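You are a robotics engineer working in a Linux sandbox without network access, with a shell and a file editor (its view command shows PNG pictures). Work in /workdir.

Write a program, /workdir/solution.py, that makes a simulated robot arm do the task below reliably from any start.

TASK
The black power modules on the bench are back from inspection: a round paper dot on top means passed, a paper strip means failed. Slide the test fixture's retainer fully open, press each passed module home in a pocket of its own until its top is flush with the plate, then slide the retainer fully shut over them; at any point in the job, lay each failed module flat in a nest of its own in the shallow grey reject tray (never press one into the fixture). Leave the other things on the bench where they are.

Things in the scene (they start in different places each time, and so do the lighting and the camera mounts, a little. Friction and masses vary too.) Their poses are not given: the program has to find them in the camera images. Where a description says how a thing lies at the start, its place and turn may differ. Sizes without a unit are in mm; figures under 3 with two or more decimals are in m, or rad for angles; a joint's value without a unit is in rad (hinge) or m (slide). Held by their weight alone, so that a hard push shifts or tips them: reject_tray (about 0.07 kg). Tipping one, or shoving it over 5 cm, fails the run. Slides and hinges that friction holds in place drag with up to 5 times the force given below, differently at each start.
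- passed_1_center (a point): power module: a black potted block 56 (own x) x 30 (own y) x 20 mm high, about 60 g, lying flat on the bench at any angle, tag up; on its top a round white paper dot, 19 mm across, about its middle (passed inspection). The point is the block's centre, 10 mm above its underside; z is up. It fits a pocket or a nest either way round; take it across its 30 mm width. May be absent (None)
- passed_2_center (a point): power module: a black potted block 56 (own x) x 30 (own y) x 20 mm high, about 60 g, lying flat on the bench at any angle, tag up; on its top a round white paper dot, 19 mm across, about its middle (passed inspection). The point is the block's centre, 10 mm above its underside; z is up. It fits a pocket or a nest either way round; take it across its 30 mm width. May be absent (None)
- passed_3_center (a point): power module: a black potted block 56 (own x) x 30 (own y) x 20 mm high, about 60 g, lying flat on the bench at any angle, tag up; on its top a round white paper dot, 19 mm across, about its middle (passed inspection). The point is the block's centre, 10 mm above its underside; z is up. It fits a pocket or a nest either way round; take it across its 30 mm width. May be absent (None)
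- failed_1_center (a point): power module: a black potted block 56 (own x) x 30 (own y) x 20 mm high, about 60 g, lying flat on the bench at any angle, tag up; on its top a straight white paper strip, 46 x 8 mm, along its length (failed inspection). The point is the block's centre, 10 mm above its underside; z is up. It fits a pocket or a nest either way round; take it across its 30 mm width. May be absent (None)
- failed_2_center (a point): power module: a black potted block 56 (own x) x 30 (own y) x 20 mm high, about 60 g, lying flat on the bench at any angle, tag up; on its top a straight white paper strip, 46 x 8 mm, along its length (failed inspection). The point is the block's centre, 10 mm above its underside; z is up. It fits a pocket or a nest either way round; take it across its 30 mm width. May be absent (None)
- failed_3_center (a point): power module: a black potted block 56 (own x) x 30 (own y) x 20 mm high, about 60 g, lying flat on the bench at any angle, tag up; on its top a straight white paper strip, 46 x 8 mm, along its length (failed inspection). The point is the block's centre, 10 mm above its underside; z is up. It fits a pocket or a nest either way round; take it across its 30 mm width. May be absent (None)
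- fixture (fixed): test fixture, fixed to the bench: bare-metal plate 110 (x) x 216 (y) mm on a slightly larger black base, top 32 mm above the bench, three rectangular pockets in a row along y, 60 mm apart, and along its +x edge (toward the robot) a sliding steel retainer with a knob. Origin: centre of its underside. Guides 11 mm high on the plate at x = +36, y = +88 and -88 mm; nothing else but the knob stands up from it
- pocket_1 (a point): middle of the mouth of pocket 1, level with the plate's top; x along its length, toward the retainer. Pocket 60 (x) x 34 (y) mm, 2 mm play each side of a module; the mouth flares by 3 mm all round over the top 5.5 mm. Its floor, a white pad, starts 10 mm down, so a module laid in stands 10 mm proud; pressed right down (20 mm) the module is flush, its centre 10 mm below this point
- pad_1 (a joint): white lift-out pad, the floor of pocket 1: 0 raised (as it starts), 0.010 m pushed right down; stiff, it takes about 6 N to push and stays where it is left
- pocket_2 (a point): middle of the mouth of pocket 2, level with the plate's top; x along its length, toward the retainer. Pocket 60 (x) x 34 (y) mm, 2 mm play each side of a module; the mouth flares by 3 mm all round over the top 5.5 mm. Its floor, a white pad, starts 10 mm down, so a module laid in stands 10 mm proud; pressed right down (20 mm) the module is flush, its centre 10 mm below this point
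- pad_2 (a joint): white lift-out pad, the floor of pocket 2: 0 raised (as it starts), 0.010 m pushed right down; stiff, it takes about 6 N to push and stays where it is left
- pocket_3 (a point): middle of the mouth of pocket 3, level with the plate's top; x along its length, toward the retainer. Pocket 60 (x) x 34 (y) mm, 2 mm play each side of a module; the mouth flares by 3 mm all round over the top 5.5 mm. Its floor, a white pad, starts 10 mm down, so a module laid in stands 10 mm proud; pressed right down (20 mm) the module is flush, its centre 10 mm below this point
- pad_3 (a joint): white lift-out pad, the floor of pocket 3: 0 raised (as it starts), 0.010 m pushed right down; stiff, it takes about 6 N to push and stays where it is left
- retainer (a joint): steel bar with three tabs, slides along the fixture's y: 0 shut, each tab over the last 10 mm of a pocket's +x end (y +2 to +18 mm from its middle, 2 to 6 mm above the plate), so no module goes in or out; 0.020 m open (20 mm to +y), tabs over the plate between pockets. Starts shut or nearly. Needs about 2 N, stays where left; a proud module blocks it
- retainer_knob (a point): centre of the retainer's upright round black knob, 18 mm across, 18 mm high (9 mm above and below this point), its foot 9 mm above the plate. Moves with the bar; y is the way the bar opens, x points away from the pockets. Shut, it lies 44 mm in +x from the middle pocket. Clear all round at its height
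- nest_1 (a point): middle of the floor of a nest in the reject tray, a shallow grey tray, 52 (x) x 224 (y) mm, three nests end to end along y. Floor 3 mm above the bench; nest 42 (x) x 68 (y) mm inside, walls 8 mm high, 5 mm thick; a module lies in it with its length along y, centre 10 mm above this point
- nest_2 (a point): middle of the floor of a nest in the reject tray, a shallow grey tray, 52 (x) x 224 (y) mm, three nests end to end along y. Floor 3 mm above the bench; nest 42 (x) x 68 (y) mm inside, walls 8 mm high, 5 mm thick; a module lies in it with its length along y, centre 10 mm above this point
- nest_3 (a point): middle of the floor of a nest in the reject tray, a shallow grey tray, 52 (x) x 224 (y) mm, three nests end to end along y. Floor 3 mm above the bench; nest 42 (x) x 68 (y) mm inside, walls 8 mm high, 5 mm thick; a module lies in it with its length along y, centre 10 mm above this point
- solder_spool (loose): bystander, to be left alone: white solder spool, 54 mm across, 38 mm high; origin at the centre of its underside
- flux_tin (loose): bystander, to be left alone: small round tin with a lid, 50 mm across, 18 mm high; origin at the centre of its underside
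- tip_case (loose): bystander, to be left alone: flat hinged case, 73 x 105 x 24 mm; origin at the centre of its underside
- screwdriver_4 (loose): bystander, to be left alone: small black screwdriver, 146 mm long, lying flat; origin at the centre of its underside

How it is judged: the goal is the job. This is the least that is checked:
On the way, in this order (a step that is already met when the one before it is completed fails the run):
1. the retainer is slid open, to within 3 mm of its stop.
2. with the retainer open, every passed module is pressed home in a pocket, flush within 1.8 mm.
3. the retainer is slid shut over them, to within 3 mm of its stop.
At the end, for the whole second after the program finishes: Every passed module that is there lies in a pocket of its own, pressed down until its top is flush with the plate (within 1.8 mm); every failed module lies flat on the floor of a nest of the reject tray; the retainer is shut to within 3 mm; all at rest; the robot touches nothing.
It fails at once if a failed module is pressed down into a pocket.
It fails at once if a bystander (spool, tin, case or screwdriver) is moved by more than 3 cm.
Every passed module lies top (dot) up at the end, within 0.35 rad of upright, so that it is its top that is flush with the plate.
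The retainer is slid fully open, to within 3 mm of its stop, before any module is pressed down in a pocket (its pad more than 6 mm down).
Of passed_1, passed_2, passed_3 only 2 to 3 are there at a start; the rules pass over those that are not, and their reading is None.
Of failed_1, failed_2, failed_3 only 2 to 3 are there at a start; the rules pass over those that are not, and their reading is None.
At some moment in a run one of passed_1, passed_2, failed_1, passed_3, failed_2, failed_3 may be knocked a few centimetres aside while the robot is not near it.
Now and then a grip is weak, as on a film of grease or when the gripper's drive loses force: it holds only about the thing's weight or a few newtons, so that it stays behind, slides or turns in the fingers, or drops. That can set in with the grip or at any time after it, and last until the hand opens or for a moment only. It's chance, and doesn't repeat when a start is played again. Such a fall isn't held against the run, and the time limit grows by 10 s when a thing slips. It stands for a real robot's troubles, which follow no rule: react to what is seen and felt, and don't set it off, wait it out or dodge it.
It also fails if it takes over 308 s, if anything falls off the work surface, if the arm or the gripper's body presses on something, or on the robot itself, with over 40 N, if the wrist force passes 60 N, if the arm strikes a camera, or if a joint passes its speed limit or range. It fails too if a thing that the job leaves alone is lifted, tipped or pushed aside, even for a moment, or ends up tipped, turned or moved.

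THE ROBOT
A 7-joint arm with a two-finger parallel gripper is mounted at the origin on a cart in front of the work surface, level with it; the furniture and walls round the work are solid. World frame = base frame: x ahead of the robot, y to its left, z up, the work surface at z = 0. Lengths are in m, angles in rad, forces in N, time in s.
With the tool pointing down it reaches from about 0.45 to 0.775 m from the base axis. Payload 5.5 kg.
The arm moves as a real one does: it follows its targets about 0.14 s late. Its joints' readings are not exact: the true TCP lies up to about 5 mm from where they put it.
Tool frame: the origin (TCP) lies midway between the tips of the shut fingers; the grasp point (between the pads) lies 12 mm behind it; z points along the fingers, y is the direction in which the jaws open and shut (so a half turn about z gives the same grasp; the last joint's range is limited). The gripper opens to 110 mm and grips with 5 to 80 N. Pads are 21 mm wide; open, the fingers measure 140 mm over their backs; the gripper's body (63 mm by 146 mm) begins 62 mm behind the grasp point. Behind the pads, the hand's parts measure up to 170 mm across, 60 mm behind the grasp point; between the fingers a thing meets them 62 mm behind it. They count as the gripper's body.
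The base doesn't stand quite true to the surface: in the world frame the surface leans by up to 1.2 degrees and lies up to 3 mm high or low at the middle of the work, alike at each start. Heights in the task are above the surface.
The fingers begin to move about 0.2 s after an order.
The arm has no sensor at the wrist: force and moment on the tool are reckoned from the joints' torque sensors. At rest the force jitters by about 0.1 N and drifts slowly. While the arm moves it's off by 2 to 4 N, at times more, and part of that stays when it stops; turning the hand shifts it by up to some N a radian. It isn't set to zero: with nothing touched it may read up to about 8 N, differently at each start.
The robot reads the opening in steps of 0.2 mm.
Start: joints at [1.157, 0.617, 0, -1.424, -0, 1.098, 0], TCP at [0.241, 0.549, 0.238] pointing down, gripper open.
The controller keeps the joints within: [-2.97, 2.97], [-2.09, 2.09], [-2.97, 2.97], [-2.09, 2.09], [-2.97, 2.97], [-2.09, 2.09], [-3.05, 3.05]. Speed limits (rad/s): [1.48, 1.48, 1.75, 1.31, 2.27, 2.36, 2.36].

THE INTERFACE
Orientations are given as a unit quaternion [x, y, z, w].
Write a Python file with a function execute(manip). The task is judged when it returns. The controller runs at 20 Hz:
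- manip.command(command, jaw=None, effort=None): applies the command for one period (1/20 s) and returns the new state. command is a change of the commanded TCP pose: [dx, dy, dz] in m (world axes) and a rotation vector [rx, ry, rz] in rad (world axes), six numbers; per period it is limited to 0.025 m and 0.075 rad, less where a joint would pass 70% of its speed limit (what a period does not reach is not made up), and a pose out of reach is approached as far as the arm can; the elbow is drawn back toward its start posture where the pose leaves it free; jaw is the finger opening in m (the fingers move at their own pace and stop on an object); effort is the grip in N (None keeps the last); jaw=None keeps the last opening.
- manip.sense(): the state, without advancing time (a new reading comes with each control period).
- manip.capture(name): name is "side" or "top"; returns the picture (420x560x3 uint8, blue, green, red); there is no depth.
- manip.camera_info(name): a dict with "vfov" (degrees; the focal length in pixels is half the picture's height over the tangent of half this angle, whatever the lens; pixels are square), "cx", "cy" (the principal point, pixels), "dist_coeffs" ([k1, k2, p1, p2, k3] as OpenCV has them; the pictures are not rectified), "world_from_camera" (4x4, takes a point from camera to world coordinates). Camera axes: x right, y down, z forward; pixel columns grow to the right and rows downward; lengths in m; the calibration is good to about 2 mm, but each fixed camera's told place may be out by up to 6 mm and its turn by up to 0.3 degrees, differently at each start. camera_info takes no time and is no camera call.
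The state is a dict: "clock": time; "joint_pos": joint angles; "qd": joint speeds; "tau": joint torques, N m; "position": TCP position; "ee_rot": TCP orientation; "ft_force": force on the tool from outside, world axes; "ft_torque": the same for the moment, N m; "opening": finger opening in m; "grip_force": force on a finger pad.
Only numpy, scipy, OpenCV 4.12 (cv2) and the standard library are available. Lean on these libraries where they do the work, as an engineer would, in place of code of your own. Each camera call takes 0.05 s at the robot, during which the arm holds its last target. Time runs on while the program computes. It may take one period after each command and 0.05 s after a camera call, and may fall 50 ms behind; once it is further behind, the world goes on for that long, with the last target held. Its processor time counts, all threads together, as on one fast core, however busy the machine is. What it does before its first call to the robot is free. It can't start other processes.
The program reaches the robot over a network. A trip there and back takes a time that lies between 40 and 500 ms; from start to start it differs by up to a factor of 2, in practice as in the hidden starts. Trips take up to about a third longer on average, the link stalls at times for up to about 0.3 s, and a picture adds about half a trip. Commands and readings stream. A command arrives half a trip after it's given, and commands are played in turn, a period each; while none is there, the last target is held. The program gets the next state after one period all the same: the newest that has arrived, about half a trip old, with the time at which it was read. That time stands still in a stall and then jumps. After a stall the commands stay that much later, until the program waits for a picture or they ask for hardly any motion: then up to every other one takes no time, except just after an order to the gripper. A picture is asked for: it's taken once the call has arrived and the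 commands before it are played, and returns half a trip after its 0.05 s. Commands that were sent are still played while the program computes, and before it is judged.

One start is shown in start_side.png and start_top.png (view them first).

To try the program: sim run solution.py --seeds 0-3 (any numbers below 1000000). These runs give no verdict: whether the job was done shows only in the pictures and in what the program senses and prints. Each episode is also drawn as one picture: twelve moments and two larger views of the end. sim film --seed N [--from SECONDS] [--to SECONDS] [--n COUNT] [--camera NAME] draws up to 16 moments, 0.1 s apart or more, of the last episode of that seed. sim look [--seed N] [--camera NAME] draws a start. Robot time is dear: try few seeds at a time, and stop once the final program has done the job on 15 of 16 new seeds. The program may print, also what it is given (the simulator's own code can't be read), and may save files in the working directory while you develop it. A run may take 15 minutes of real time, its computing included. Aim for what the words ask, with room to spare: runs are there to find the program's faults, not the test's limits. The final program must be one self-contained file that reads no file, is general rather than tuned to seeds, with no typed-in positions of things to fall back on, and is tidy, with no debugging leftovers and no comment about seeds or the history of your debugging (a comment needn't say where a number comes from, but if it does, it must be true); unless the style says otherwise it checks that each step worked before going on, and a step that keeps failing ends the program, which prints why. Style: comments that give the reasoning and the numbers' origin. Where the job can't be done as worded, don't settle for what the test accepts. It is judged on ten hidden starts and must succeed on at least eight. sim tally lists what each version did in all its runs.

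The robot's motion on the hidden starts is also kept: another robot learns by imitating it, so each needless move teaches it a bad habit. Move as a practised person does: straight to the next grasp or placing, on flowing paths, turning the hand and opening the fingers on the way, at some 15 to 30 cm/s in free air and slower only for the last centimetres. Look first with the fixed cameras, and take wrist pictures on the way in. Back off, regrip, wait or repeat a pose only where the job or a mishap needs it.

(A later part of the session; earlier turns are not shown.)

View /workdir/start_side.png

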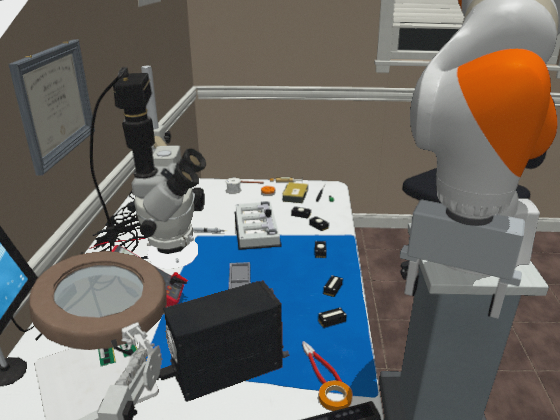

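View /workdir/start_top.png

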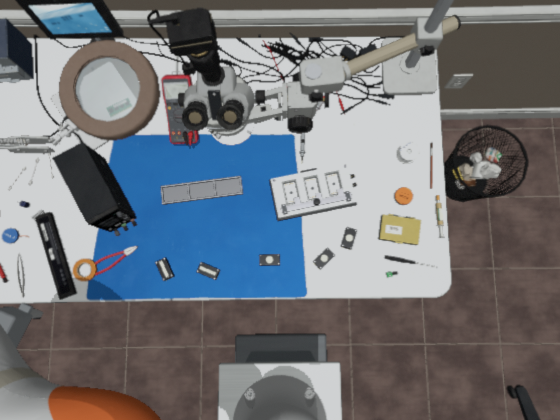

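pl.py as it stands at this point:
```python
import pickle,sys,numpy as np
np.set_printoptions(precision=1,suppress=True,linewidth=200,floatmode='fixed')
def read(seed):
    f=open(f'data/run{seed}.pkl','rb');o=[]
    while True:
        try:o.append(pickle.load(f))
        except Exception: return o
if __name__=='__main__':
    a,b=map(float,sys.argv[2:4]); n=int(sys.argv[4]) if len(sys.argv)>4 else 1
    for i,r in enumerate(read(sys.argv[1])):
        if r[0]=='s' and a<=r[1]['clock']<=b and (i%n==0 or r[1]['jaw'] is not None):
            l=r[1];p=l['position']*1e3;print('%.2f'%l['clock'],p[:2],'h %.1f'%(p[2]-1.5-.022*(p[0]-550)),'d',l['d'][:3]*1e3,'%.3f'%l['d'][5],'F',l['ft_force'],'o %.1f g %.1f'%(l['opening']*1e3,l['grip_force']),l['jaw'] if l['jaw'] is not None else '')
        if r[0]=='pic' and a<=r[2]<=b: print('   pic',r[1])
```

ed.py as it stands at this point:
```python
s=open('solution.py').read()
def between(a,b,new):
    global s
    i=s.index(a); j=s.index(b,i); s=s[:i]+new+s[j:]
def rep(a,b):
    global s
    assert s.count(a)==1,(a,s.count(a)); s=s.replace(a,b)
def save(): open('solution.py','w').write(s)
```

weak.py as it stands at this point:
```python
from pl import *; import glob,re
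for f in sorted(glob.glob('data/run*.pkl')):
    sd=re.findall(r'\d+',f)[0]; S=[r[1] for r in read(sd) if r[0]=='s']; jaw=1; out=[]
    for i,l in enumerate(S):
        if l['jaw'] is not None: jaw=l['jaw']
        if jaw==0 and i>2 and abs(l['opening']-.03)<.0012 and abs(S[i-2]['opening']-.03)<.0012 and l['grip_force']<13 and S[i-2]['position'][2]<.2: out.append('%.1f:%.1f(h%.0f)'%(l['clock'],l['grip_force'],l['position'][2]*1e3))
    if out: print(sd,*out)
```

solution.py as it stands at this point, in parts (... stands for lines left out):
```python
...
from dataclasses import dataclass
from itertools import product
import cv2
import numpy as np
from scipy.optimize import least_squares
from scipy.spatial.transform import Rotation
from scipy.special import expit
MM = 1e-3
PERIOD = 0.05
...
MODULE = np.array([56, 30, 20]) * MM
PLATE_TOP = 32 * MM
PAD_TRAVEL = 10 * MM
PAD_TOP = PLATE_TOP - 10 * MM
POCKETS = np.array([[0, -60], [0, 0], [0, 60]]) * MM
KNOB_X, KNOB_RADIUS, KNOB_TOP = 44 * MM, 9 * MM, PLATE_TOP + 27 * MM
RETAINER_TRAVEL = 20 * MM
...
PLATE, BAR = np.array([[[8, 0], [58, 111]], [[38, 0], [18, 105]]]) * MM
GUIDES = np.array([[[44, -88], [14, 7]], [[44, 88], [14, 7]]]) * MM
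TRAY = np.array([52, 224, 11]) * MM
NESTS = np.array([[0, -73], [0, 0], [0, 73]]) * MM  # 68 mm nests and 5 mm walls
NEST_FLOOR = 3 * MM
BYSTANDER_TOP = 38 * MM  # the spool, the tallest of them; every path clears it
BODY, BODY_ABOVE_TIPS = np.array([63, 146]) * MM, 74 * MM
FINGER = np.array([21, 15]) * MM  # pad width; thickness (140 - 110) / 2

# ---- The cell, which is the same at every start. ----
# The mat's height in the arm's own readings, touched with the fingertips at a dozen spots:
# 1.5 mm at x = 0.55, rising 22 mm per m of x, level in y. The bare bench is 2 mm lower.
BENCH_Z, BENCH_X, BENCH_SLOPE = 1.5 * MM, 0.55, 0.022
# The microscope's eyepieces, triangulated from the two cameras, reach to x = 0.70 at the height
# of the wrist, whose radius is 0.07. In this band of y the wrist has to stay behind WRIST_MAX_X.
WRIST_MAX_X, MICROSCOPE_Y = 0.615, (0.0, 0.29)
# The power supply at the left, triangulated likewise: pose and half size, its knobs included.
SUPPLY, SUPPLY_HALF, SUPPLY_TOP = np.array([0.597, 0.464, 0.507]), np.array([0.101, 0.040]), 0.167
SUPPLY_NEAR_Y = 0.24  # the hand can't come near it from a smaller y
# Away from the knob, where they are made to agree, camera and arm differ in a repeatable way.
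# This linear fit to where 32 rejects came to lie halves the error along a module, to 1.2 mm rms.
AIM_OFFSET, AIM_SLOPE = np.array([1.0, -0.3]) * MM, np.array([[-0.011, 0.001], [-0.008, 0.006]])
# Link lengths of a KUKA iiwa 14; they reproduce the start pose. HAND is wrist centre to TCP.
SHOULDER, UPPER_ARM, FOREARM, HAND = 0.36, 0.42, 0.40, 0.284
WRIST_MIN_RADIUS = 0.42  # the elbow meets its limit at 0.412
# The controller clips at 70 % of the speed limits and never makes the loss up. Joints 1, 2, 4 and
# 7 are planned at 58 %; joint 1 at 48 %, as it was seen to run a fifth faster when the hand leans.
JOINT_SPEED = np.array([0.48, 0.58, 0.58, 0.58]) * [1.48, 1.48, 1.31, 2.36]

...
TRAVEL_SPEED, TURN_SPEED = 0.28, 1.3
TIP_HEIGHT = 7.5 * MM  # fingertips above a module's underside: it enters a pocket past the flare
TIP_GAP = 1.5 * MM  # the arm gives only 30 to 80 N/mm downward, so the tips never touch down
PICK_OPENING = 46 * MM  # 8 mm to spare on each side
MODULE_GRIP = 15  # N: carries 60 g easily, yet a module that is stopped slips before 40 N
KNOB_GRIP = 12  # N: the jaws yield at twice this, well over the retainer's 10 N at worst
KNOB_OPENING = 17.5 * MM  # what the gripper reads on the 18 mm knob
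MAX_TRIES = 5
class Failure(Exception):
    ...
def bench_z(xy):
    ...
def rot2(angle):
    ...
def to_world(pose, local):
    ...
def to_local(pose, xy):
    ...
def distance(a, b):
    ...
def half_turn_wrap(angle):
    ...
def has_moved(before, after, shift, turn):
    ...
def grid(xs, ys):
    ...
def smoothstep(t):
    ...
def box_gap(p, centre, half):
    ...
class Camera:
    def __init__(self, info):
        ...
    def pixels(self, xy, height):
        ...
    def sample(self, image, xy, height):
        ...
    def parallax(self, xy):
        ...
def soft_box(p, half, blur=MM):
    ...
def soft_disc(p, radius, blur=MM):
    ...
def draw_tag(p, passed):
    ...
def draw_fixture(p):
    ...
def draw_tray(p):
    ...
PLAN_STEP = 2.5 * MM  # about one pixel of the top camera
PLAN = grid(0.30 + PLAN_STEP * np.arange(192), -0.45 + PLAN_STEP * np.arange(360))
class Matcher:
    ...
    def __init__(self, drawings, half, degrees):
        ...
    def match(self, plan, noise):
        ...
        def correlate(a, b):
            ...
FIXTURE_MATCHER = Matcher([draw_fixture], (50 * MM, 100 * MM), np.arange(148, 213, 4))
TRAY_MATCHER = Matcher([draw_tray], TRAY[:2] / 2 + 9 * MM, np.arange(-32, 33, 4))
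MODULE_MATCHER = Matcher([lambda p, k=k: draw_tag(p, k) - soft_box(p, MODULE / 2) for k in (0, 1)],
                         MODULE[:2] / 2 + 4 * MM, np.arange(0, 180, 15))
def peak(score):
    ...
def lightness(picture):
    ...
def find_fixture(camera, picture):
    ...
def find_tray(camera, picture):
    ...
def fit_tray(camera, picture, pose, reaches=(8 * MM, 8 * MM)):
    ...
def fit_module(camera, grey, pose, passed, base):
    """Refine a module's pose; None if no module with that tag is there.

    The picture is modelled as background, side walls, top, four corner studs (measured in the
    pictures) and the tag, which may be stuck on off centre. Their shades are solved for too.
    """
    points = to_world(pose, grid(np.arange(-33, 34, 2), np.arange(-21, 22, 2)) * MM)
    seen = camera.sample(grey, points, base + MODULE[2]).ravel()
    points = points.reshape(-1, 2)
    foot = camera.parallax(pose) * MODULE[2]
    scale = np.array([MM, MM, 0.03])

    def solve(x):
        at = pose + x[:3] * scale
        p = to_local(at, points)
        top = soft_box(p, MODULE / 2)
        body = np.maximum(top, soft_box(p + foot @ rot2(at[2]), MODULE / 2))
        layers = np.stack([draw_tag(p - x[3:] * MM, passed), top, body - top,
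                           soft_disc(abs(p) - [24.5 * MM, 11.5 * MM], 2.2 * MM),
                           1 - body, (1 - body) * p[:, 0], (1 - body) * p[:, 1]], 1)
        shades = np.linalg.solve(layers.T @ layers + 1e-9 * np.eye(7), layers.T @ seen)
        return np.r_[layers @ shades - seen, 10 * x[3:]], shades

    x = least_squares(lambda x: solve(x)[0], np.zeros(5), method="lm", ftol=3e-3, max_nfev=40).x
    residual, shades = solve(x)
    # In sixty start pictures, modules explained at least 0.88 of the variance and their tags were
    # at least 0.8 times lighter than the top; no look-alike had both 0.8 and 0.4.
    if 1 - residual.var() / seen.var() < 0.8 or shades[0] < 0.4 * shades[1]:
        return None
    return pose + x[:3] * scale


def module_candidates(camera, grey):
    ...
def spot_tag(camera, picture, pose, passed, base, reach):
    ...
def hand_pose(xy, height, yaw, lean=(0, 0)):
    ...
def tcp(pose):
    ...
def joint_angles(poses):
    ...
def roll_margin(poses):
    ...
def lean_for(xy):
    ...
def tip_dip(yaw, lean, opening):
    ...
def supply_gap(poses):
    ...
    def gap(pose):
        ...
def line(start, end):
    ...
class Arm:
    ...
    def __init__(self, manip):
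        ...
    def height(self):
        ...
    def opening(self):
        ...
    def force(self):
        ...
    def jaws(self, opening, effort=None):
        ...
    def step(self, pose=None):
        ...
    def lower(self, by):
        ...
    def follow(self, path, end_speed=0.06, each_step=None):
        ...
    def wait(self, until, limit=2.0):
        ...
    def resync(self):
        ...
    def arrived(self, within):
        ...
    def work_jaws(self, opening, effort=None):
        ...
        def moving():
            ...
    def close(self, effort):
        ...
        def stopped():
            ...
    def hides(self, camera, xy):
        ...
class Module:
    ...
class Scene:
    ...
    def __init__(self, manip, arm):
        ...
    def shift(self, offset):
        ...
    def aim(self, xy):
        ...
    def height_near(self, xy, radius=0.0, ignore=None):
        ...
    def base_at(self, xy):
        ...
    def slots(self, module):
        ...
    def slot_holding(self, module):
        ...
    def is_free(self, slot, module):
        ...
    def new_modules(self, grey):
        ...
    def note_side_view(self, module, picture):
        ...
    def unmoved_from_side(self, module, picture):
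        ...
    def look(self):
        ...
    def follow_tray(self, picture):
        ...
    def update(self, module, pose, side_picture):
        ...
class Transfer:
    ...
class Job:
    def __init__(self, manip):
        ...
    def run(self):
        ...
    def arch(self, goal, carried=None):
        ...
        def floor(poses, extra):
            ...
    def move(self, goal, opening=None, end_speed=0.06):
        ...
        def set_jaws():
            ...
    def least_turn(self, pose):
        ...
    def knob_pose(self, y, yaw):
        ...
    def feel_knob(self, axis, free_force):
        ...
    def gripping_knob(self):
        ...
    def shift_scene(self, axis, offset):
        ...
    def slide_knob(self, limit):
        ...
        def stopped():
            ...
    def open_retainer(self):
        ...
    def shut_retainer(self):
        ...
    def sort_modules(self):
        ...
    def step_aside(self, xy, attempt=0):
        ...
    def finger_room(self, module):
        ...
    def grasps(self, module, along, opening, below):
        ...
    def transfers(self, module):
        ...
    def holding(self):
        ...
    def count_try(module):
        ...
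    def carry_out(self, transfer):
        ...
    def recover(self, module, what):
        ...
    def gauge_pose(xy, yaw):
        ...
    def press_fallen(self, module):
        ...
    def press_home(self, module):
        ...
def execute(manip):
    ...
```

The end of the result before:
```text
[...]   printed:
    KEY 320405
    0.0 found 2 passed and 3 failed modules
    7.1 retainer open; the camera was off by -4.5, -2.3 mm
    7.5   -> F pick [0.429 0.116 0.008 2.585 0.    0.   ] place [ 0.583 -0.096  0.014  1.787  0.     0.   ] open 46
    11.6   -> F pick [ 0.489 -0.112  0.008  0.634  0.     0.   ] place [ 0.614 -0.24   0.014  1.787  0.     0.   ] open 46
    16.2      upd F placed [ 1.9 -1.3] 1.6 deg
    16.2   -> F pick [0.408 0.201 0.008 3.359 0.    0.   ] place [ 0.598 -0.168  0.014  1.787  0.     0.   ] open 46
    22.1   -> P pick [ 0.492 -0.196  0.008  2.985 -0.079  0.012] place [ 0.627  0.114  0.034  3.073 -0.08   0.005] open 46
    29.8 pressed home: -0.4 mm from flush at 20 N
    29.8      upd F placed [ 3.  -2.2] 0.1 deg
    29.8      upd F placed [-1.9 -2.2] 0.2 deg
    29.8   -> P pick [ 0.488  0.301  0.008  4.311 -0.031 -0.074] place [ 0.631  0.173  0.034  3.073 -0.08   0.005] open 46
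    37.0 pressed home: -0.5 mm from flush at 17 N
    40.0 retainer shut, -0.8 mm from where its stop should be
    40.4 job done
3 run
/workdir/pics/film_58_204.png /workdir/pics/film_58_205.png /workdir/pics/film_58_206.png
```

```bash
cd /workdir && cat > nest.py <<'P'
import sys; from pl import read; import solution as S, cv2, numpy as np
rows=[]
for sd in sys.argv[1:]:
    R=read(sd); cam=S.Camera(R[0][1]['top']); pics=[r[3] for r in R if r[0]=='pic' and r[1]=='top']
    t=S.find_tray(cam,pics[0]); g=S.to_world(t,S.grid(np.arange(-36,36,.25),np.arange(-120,120,.25))*1e-3)
    for p,h in((pics[0],.008),(pics[-1],.011)):
        a=cam.sample(p,g,h); a=(255*(a/255.)**.7).astype('u1'); cv2.putText(a,sd,(5,20),0,.7,(0,255,0),2); rows.append(a)
cv2.imwrite('z.png',np.vstack([np.hstack(rows[i:i+2]) for i in range(0,len(rows),2)]))
P
python3 nest.py 200 204 205 206; python3 pl.py 200 15.9 17.1 1
```

View /workdir/z.png

```text
15.92 [602.6 -60.3] h 84.1 d [ 0.0  0.0 -8.4] 0.000 F [1.1 4.9 3.9] o 30.0 g 15.0 
15.97 [611.4 -70.4] h 80.9 d [ 0.0  0.0 -7.0] 0.000 F [0.7 3.5 4.7] o 30.0 g 15.0 
16.02 [620.0 -80.1] h 76.7 d [ 0.0  0.0 -5.5] 0.000 F [2.5 3.7 5.8] o 30.0 g 15.0 
16.06 [626.4 -87.6] h 72.2 d [ 0.0  0.0 -4.1] 0.000 F [2.7 4.0 5.7] o 30.0 g 15.0 
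16.12 [633.2 -95.6] h 63.9 d [ 0.0  0.0 -2.6] 0.000 F [3.6 2.6 4.9] o 30.0 g 15.0 
16.17 [636.2 -99.3] h 55.5 d [ 0.0  0.0 -2.0] 0.000 F [2.4 1.3 5.2] o 30.0 g 15.0 
16.21 [ 637.4 -100.8] h 48.5 d [ 0.0  0.0 -2.0] 0.000 F [3.7 1.8 4.1] o 30.0 g 15.0 
16.27 [ 638.1 -101.8] h 39.6 d [ 0.0  0.0 -2.0] 0.000 F [2.1 4.5 4.1] o 30.0 g 15.0 
16.32 [ 638.4 -102.1] h 33.2 d [ 0.0  0.0 -1.3] 0.000 F [1.5 4.7 3.3] o 30.0 g 15.0 
16.36 [ 638.4 -102.2] h 28.9 d [ 0.0  0.0 -0.7] 0.000 F [1.7 3.2 2.1] o 30.0 g 15.0 
16.41 [ 638.5 -102.2] h 24.9 d [0.0 0.0 0.0] 0.000 F [2.2 2.3 2.4] o 30.0 g 15.0 0.046
16.46 [ 638.5 -102.3] h 21.9 d [0.0 0.0 0.0] 0.000 F [1.7 4.1 2.2] o 30.0 g 15.0 
16.52 [ 638.6 -102.3] h 19.2 d [0.0 0.0 0.0] 0.000 F [2.5 4.4 3.3] o 30.0 g 15.0 
16.57 [ 638.6 -102.3] h 17.1 d [0.0 0.0 0.0] 0.000 F [2.1 4.1 3.2] o 30.0 g 15.0 
16.62 [ 638.6 -102.3] h 15.5 d [0.0 0.0 0.0] 0.000 F [1.7 4.0 3.2] o 30.0 g 15.0 
16.67 [ 638.6 -102.3] h 14.4 d [0.0 0.0 0.0] 0.000 F [1.8 3.7 3.7] o 30.0 g 15.0 
16.72 [ 638.6 -102.3] h 13.9 d [0.0 0.0 0.0] 0.000 F [1.4 3.9 4.0] o 30.0 g 15.0 
16.77 [ 638.6 -102.3] h 13.6 d [0.0 0.0 0.0] 0.000 F [1.9 4.0 4.3] o 30.0 g 15.0 
16.82 [ 638.6 -102.3] h 13.5 d [0.0 0.0 0.0] 0.000 F [1.8 4.1 4.9] o 38.0 g 0.0 
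16.86 [ 638.7 -102.3] h 13.5 d [0.0 0.0 0.0] 0.000 F [1.9 4.2 4.9] o 42.6 g 0.0 
   pic top
   pic side
```

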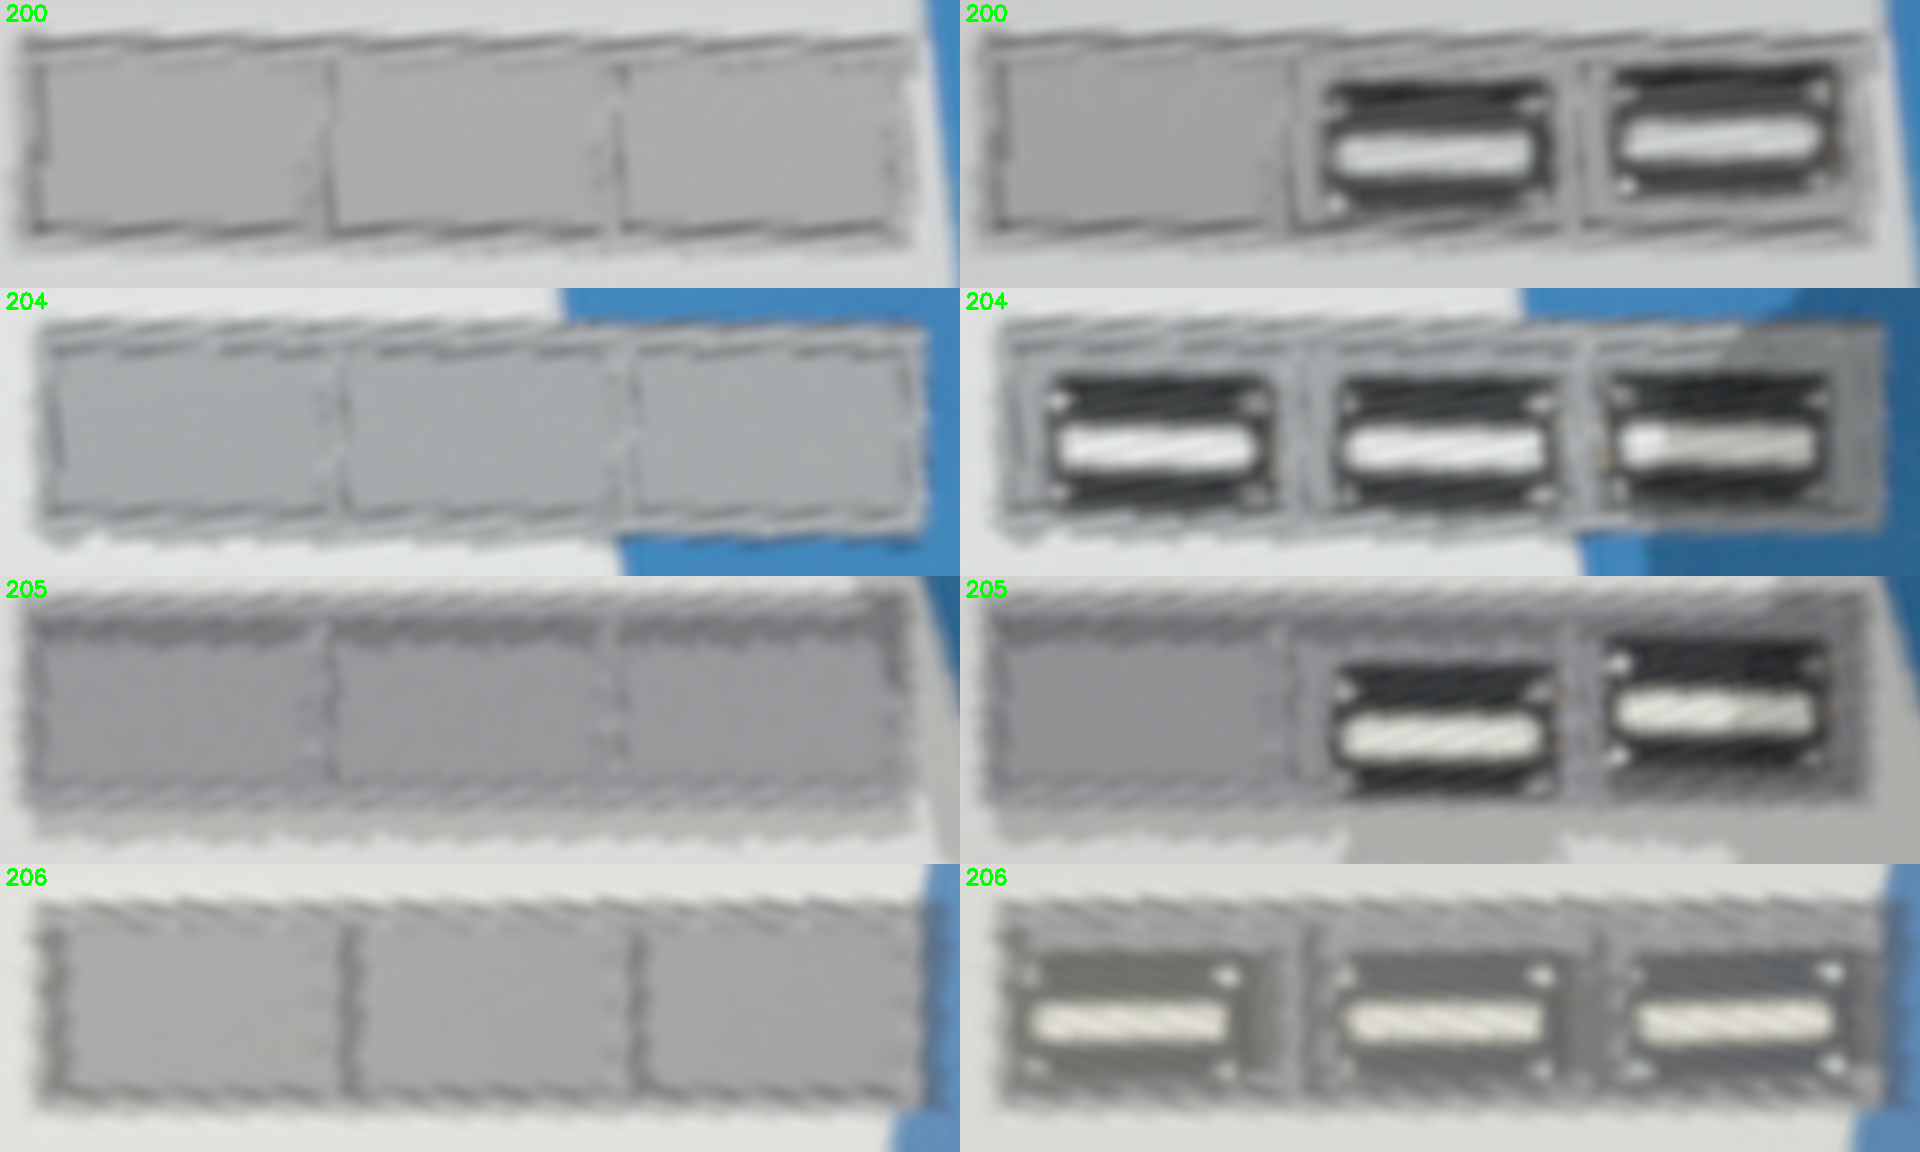

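```bash
cd /workdir && cat > sg3.py <<'P'
from pl import *; import glob,re,solution as S
np.set_printoptions(precision=2)
D=[]
for f in sorted(glob.glob('data/run*.pkl'),key=lambda f:int(re.findall(r'\d+',f)[0])):
    sd=int(re.findall(r'\d+',f)[0]); seen=set(); R=read(sd); L=[r[1] for r in R if r[0]=='s']
    for r in R:
        if r[0]=='sight':
            (mp,pick,place,slot),pose,fx=r[1:]
            if len(pick)<6 or pick[0]>.55 or sd in(9,201) or round(pick[1],3) in seen: continue
            seen.add(round(pick[1],3))
            d=(pose[:2]-place[:2])@S.rot2(place[3])*1e3; d[0]+=(pick[:2]-mp[:2])@S.rot2(pick[3])[:,0]*1e3
            l=min((l for l in L if l['grip_force']>10),key=lambda l:np.linalg.norm(l['position']-S.tcp(place)[0]))
            D.append((sd,pick,place,S.to_world(fx,[.044,.02]),d))
            print(sd,'pick',pick[:2],'yaw %.1f'%pick[3],'place',place[:2],'yaw %.1f'%place[3],'hand-frame',d,'world x %.1f'%(S.rot2(place[3])[0,1]*d[1]),'q',np.array(l['joint_pos']))
y=np.concatenate([d[4] for d in D]); print(len(D),'rms',np.sqrt((y.reshape(-1,2)**2).mean(0)),'max',abs(y.reshape(-1,2)).max(0)); sds=np.repeat([d[0] for d in D],2)
def ft(kind,pick,place,k):
    u=S.rot2(pick[3])[:,0]; v,n=S.rot2(place[3]).T
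    B={'cx':lambda d:(1,0),'cy':lambda d:(0,1),'xx':lambda d:(d[0],0),'yy':lambda d:(0,d[1]),'xy':lambda d:(d[1],0),'yx':lambda d:(0,d[0]),'rot':lambda d:(-d[1],d[0])}
    o=[]
    for q in kind:
        if q=='t': o.append((0,1)); continue
        a,b=(np.array(B[q]((p[:2]-k)*10),float) for p in(pick,place)); o.append((a@u-b@v,-b@n))
    return np.array(o).T
for kind in (['t'],['xx'],['yy'],['xx','yy'],['xx','yy','t'],['xx','yy','cy'],['xx','yy','cx','cy'],['xx','yy','yx'],['xx','yy','yx','t'],['xx','yy','xy','yx','cx','cy'],['xx','yy','xy','yx','cx','cy','t']):
    A=np.vstack([ft(kind,*d[1:4]) for d in D]); c=np.linalg.lstsq(A,y,rcond=None)[0]
    cv=np.zeros_like(y); cs=[]
    for s in set(sds): m=sds==s; cs.append(np.linalg.lstsq(A[~m],y[~m],rcond=None)[0]); cv[m]=y[m]-A[m]@cs[-1]
    se=np.sqrt((len(cs)-1)*np.var(cs,0))
    print(dict(zip(kind,c.round(2).tolist())),'se',se,'cv rms',np.sqrt((cv.reshape(-1,2)**2).mean(0)),'max',abs(cv.reshape(-1,2)).max(0),len(cs))
P
python3 sg3.py
```

```text
4 pick [ 0.43 -0.03] yaw 3.6 place [ 0.60 -0.02] yaw 4.5 hand-frame [-2.68 -2.62] world x -2.6 q [-0.16  0.95  0.20 -1.50 -0.25  0.69 -1.22]
4 pick [0.46 0.05] yaw 5.7 place [ 0.59 -0.09] yaw 4.5 hand-frame [ 1.56 -2.73] world x -2.7 q [-0.17  0.93  0.03 -1.53 -0.04  0.66 -1.49]
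4 pick [0.41 0.22] yaw 4.4 place [ 0.57 -0.16] yaw 4.5 hand-frame [-3.31 -3.25] world x -3.2 q [-0.29  0.93  0.02 -1.53 -0.02  0.66 -1.63]
5 pick [0.49 0.01] yaw 3.4 place [0.60 0.21] yaw 4.4 hand-frame [0.27 0.08] world x 0.1 q [ 0.26  1.00  0.13 -1.37 -0.18  0.75 -0.84]
5 pick [0.41 0.20] yaw 4.5 place [0.58 0.14] yaw 4.4 hand-frame [-2.03  0.18] world x 0.2 q [ 0.20  0.94  0.06 -1.52 -0.08  0.67 -0.99]
7 pick [ 0.42 -0.02] yaw 2.1 place [0.59 0.10] yaw 1.8 hand-frame [0.57 0.66] world x -0.6 q [ 0.30  0.94 -0.18 -1.52  0.23  0.67  1.38]
7 pick [0.38 0.21] yaw 3.7 place [0.56 0.25] yaw 4.9 hand-frame [-2.98 -1.89] world x -1.9 q [ 0.21  0.99  0.33 -1.47 -0.42  0.73 -1.06]
7 pick [ 0.41 -0.12] yaw 4.8 place [0.57 0.17] yaw 4.9 hand-frame [2.38 0.80] world x 0.8 q [ 0.23  0.94  0.10 -1.51 -0.13  0.67 -1.37]
8 pick [ 0.47 -0.25] yaw 1.2 place [ 0.59 -0.22] yaw 1.5 hand-frame [-0.50  0.62] world x -0.6 q [-0.32  0.98 -0.05 -1.41  0.07  0.73  1.25]
8 pick [ 0.44 -0.16] yaw 1.7 place [ 0.59 -0.14] yaw 1.5 hand-frame [-0.59  0.52] world x -0.5 q [-0.09  0.97 -0.22 -1.47  0.29  0.71  1.21]
10 pick [ 0.48 -0.12] yaw 2.4 place [ 0.59 -0.17] yaw 1.8 hand-frame [0.13 0.29] world x -0.3 q [-0.16  0.97 -0.20 -1.46  0.26  0.71  0.91]
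11 pick [0.47 0.08] yaw 4.7 place [ 0.60 -0.08] yaw 4.5 hand-frame [-1.45 -0.73] world x -0.7 q [-0.15  0.95  0.04 -1.48 -0.04  0.69 -1.45]
11 pick [ 0.47 -0.16] yaw 4.2 place [ 0.59 -0.15] yaw 4.5 hand-frame [-0.74 -0.82] world x -0.8 q [-0.35  0.95  0.15 -1.49 -0.18  0.69 -1.47]
12 pick [0.44 0.02] yaw 4.1 place [0.53 0.11] yaw 4.5 hand-frame [-1.31 -0.52] world x -0.5 q [ 0.11  0.86  0.13 -1.71 -0.20  0.56 -0.97]
12 pick [0.41 0.14] yaw 3.7 place [0.55 0.18] yaw 4.5 hand-frame [-1.31 -0.18] world x -0.2 q [ 0.27  0.91  0.09 -1.59 -0.13  0.63 -0.91]
12 pick [0.47 0.23] yaw 6.0 place [0.56 0.26] yaw 4.5 hand-frame [2.93 0.64] world x 0.6 q [ 0.50  0.97 -0.11 -1.44  0.12  0.71 -0.99]
13 pick [ 0.46 -0.02] yaw 3.9 place [0.54 0.13] yaw 4.4 hand-frame [-0.58  0.16] world x 0.2 q [ 0.15  0.88  0.12 -1.66 -0.17  0.59 -0.90]
13 pick [0.41 0.30] yaw 4.6 place [0.58 0.27] yaw 4.4 hand-frame [-1.07 -0.10] world x -0.1 q [ 0.43  1.01  0.01 -1.35 -0.03  0.76 -0.82]
14 pick [0.45 0.05] yaw 4.7 place [0.66 0.24] yaw 4.8 hand-frame [-2.39 -0.84] world x -0.8 q [ 0.34  1.04  0.07 -1.28 -0.20  0.67 -1.19]
14 pick [0.46 0.19] yaw 5.3 place [0.67 0.17] yaw 4.8 hand-frame [ 0.11 -0.30] world x -0.3 q [ 0.30  1.00 -0.04 -1.37 -0.05  0.57 -1.39]
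15 pick [ 0.43 -0.00] yaw 1.7 place [ 0.62 -0.19] yaw 1.5 hand-frame [ 3.38 -1.95] world x 1.9 q [-0.25  1.03 -0.09 -1.31  0.11  0.79  1.28]
15 pick [0.41 0.12] yaw 2.8 place [ 0.63 -0.12] yaw 1.5 hand-frame [ 1.55 -2.38] world x 2.4 q [-0.04  1.02 -0.26 -1.36  0.32  0.78  1.26]
16 pick [ 0.44 -0.01] yaw 3.5 place [0.59 0.20] yaw 4.9 hand-frame [-3.53 -2.81] world x -2.7 q [ 0.21  0.98  0.19 -1.43 -0.25  0.73 -1.29]
16 pick [0.44 0.22] yaw 3.7 place [0.60 0.13] yaw 4.9 hand-frame [-3.88 -2.55] world x -2.5 q [ 0.12  0.97  0.14 -1.45 -0.18  0.71 -1.45]
17 pick [ 0.46 -0.01] yaw 2.6 place [ 0.58 -0.13] yaw 1.6 hand-frame [0.25 1.36] world x -1.4 q [-0.06  0.95 -0.25 -1.53  0.33  0.68  1.04]
17 pick [0.43 0.29] yaw 2.1 place [ 0.57 -0.06] yaw 1.6 hand-frame [1.81 1.38] world x -1.4 q [-0.05  0.91 -0.08 -1.59  0.11  0.63  1.32]
20 pick [0.45 0.19] yaw 1.3 place [0.55 0.21] yaw 1.9 hand-frame [1.53 1.68] world x -1.6 q [ 0.44  0.92 -0.09 -1.56  0.11  0.65  1.58]
21 pick [0.49 0.12] yaw 3.7 place [ 0.60 -0.09] yaw 4.5 hand-frame [-2.55 -1.26] world x -1.2 q [-0.26  0.96  0.16 -1.48 -0.20  0.70 -1.35]
22 pick [0.54 0.25] yaw 4.6 place [0.61 0.28] yaw 4.9 hand-frame [-1.55  0.23] world x 0.2 q [ 0.39  1.06  0.06 -1.23 -0.08  0.83 -1.29]
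200 pick [ 0.48 -0.15] yaw 1.5 place [ 0.63 -0.18] yaw 1.5 hand-frame [ 0.98 -0.56] world x 0.6 q [-0.18  1.04 -0.17 -1.30  0.21  0.80  1.24]
200 pick [0.40 0.17] yaw 3.6 place [ 0.64 -0.10] yaw 4.6 hand-frame [-3.80 -4.51] world x -4.5 q [-0.35  1.04  0.32 -1.34 -0.38  0.80 -1.42]
204 pick [ 0.40 -0.14] yaw 2.9 place [ 0.59 -0.16] yaw 1.4 hand-frame [ 2.76 -1.34] world x 1.3 q [-0.17  0.96 -0.15 -1.47  0.20  0.70  1.31]
204 pick [0.50 0.15] yaw 2.9 place [ 0.60 -0.09] yaw 1.4 hand-frame [ 1.46 -1.68] world x 1.7 q [ 0.02  0.97 -0.26 -1.49  0.33  0.71  1.33]
204 pick [0.43 0.30] yaw 3.4 place [ 0.61 -0.02] yaw 4.6 hand-frame [-1.36  0.94] world x 0.9 q [-0.19  0.97  0.25 -1.47 -0.32  0.71 -1.24]
205 pick [0.42 0.08] yaw 2.8 place [ 0.60 -0.18] yaw 1.3 hand-frame [ 1.56 -1.23] world x 1.2 q [-0.11  1.01 -0.29 -1.40  0.36  0.76  1.29]
205 pick [0.38 0.31] yaw 3.9 place [ 0.62 -0.11] yaw 4.5 hand-frame [-3.46 -3.79] world x -3.7 q [-0.29  1.00  0.18 -1.40 -0.22  0.74 -1.35]
206 pick [0.43 0.12] yaw 2.6 place [ 0.58 -0.10] yaw 1.8 hand-frame [ 1.91 -0.86] world x 0.8 q [-0.02  0.94 -0.21 -1.54  0.29  0.67  0.98]
206 pick [0.41 0.20] yaw 3.4 place [ 0.60 -0.17] yaw 1.8 hand-frame [ 2.17 -2.20] world x 2.1 q [-0.23  0.97 -0.07 -1.43  0.10  0.72  1.01]
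206 pick [ 0.49 -0.11] yaw 0.6 place [ 0.61 -0.24] yaw 1.8 hand-frame [ 1.82 -2.48] world x 2.4 q [-0.23  0.97 -0.07 -1.43  0.10  0.72  1.01]
39 rms [2.09 1.75] max [3.88 4.51]
{'t': -0.87} se [0.32] cv rms [2.09 1.58] max [3.88 3.73] 19
{'xx': -0.29} se [0.29] cv rms [2.08 1.78] max [3.72 4.72] 19
{'yy': 0.52} se [0.13] cv rms [1.90 1.65] max [5.35 4.42] 19
{'xx': -0.56, 'yy': 0.57} se [0.26 0.12] cv rms [1.78 1.72] max [5.04 4.89] 19
{'xx': -0.64, 'yy': 0.57, 't': -0.91} se [0.27 0.12 0.30] cv rms [1.78 1.53] max [5.00 4.13] 19
{'xx': -0.57, 'yy': 0.47, 'cy': -1.72} se [0.25 0.11 0.49] cv rms [1.57 1.73] max [3.89 4.82] 19
{'xx': -0.49, 'yy': 0.53, 'cx': 0.7, 'cy': -1.63} se [0.27 0.10 0.38 0.46] cv rms [1.50 1.72] max [3.49 4.12] 19
{'xx': -0.38, 'yy': 0.44, 'yx': -0.89} se [0.24 0.11 0.18] cv rms [1.46 1.71] max [4.16 4.73] 19
{'xx': -0.46, 'yy': 0.45, 'yx': -0.88, 't': -0.89} se [0.24 0.10 0.18 0.30] cv rms [1.46 1.53] max [4.14 3.99] 19
{'xx': -0.33, 'yy': 0.47, 'xy': 0.15, 'yx': -0.65, 'cx': 0.7, 'cy': -0.91} se [0.27 0.10 0.10 0.20 0.37 0.61] cv rms [1.28 1.77] max [3.03 4.48] 19
{'xx': -0.39, 'yy': 0.47, 'xy': 0.06, 'yx': -0.71, 'cx': 0.61, 'cy': -0.7, 't': -0.63} se [0.27 0.10 0.13 0.19 0.35 0.64 0.43] cv rms [1.36 1.69] max [3.53 3.95] 19
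```

```bash
cd /workdir && python3 - <<'P'
from ed import *
between("# This linear fit to where","# Link lengths of a KUKA","""# This linear fit to where 39 rejects came to lie cuts the error along a module from 2.1 to
# 1.3 mm rms, in starts left out of the fit.
AIM_OFFSET, AIM_SLOPE = np.array([0.7, -0.9]) * MM, np.array([[-3.3, 1.5], [-6.5, 4.7]]) * 1e-3
""")
rep("touched with the fingertips at a dozen spots:","found by touching it with the fingertips:")
rep("""modules explained at least 0.88 of the variance and their tags were
    # at least 0.8 times lighter than the top; no look-alike had both 0.8 and 0.4.""","""modules explained at least 0.88 of the variance and their tags stood
    # out by at least 0.8 of the top's shade; no look-alike had both 0.8 and 0.4.""")
save()
P
cp solution.py v_b.py; sim run solution.py --seeds 210-213
```

```text
seed 210: ran (45.18 s, 0.47 s of it while the program computed)
  peaks (forces smoothed over 0.04 s; joint_speed as a share of its limit): {'wrist_N': 29.0, 'joint_speed': 0.56}
  printed:
    found 3 passed and 2 failed modules
    retainer open; the camera was off by -2.0, -8.9 mm
    pressed home: -0.1 mm from flush at 17 N
    pressed home: -0.2 mm from flush at 17 N
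    pressed home: -0.0 mm from flush at 19 N
    retainer shut, -0.4 mm from where its stop should be
    job done
seed 211: ran (50.43 s, 0.33 s of it while the program computed)
  peaks (forces smoothed over 0.04 s; joint_speed as a share of its limit): {'wrist_N': 29.05, 'joint_speed': 0.57}
  printed:
    found 3 passed and 3 failed modules
    retainer open; the camera was off by -3.9, -2.5 mm
    pressed home: -0.3 mm from flush at 20 N
    pressed home: -0.1 mm from flush at 19 N
    a module lies 8 mm from where it was expected
    pressed home: 0.1 mm from flush at 17 N
    retainer shut, -0.6 mm from where its stop should be
    job done
seed 212: ran (45.98 s, 0.38 s of it while the program computed)
  peaks (forces smoothed over 0.04 s; joint_speed as a share of its limit): {'wrist_N': 26.45, 'joint_speed': 0.57}
  printed:
    found 2 passed and 3 failed modules
    retainer open; the camera was off by 0.6, 1.0 mm
    pressed home: -0.1 mm from flush at 17 N
    pressed home: -0.2 mm from flush at 16 N
    retainer shut, -0.5 mm from where its stop should be
    job done
seed 213: ran (52.61 s, 0.26 s of it while the program computed)
  peaks (forces smoothed over 0.04 s; joint_speed as a share of its limit): {'wrist_N': 29.79, 'joint_speed': 0.56}
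  printed:
    found 3 passed and 3 failed modules
    retainer open; the camera was off by -2.7, 3.5 mm
    pressed home: -0.3 mm from flush at 16 N
    pressed home: -0.2 mm from flush at 19 N
    pressed home: -0.1 mm from flush at 18 N
    retainer shut, -0.6 mm from where its stop should be
    job done
seed 210 drawn, picture: /workdir/pics/film_62_210.png
seed 211 drawn, picture: /workdir/pics/film_62_211.png
seed 212 drawn, picture: /workdir/pics/film_62_212.png
seed 213 drawn, picture: /workdir/pics/film_62_213.png
4 run
```

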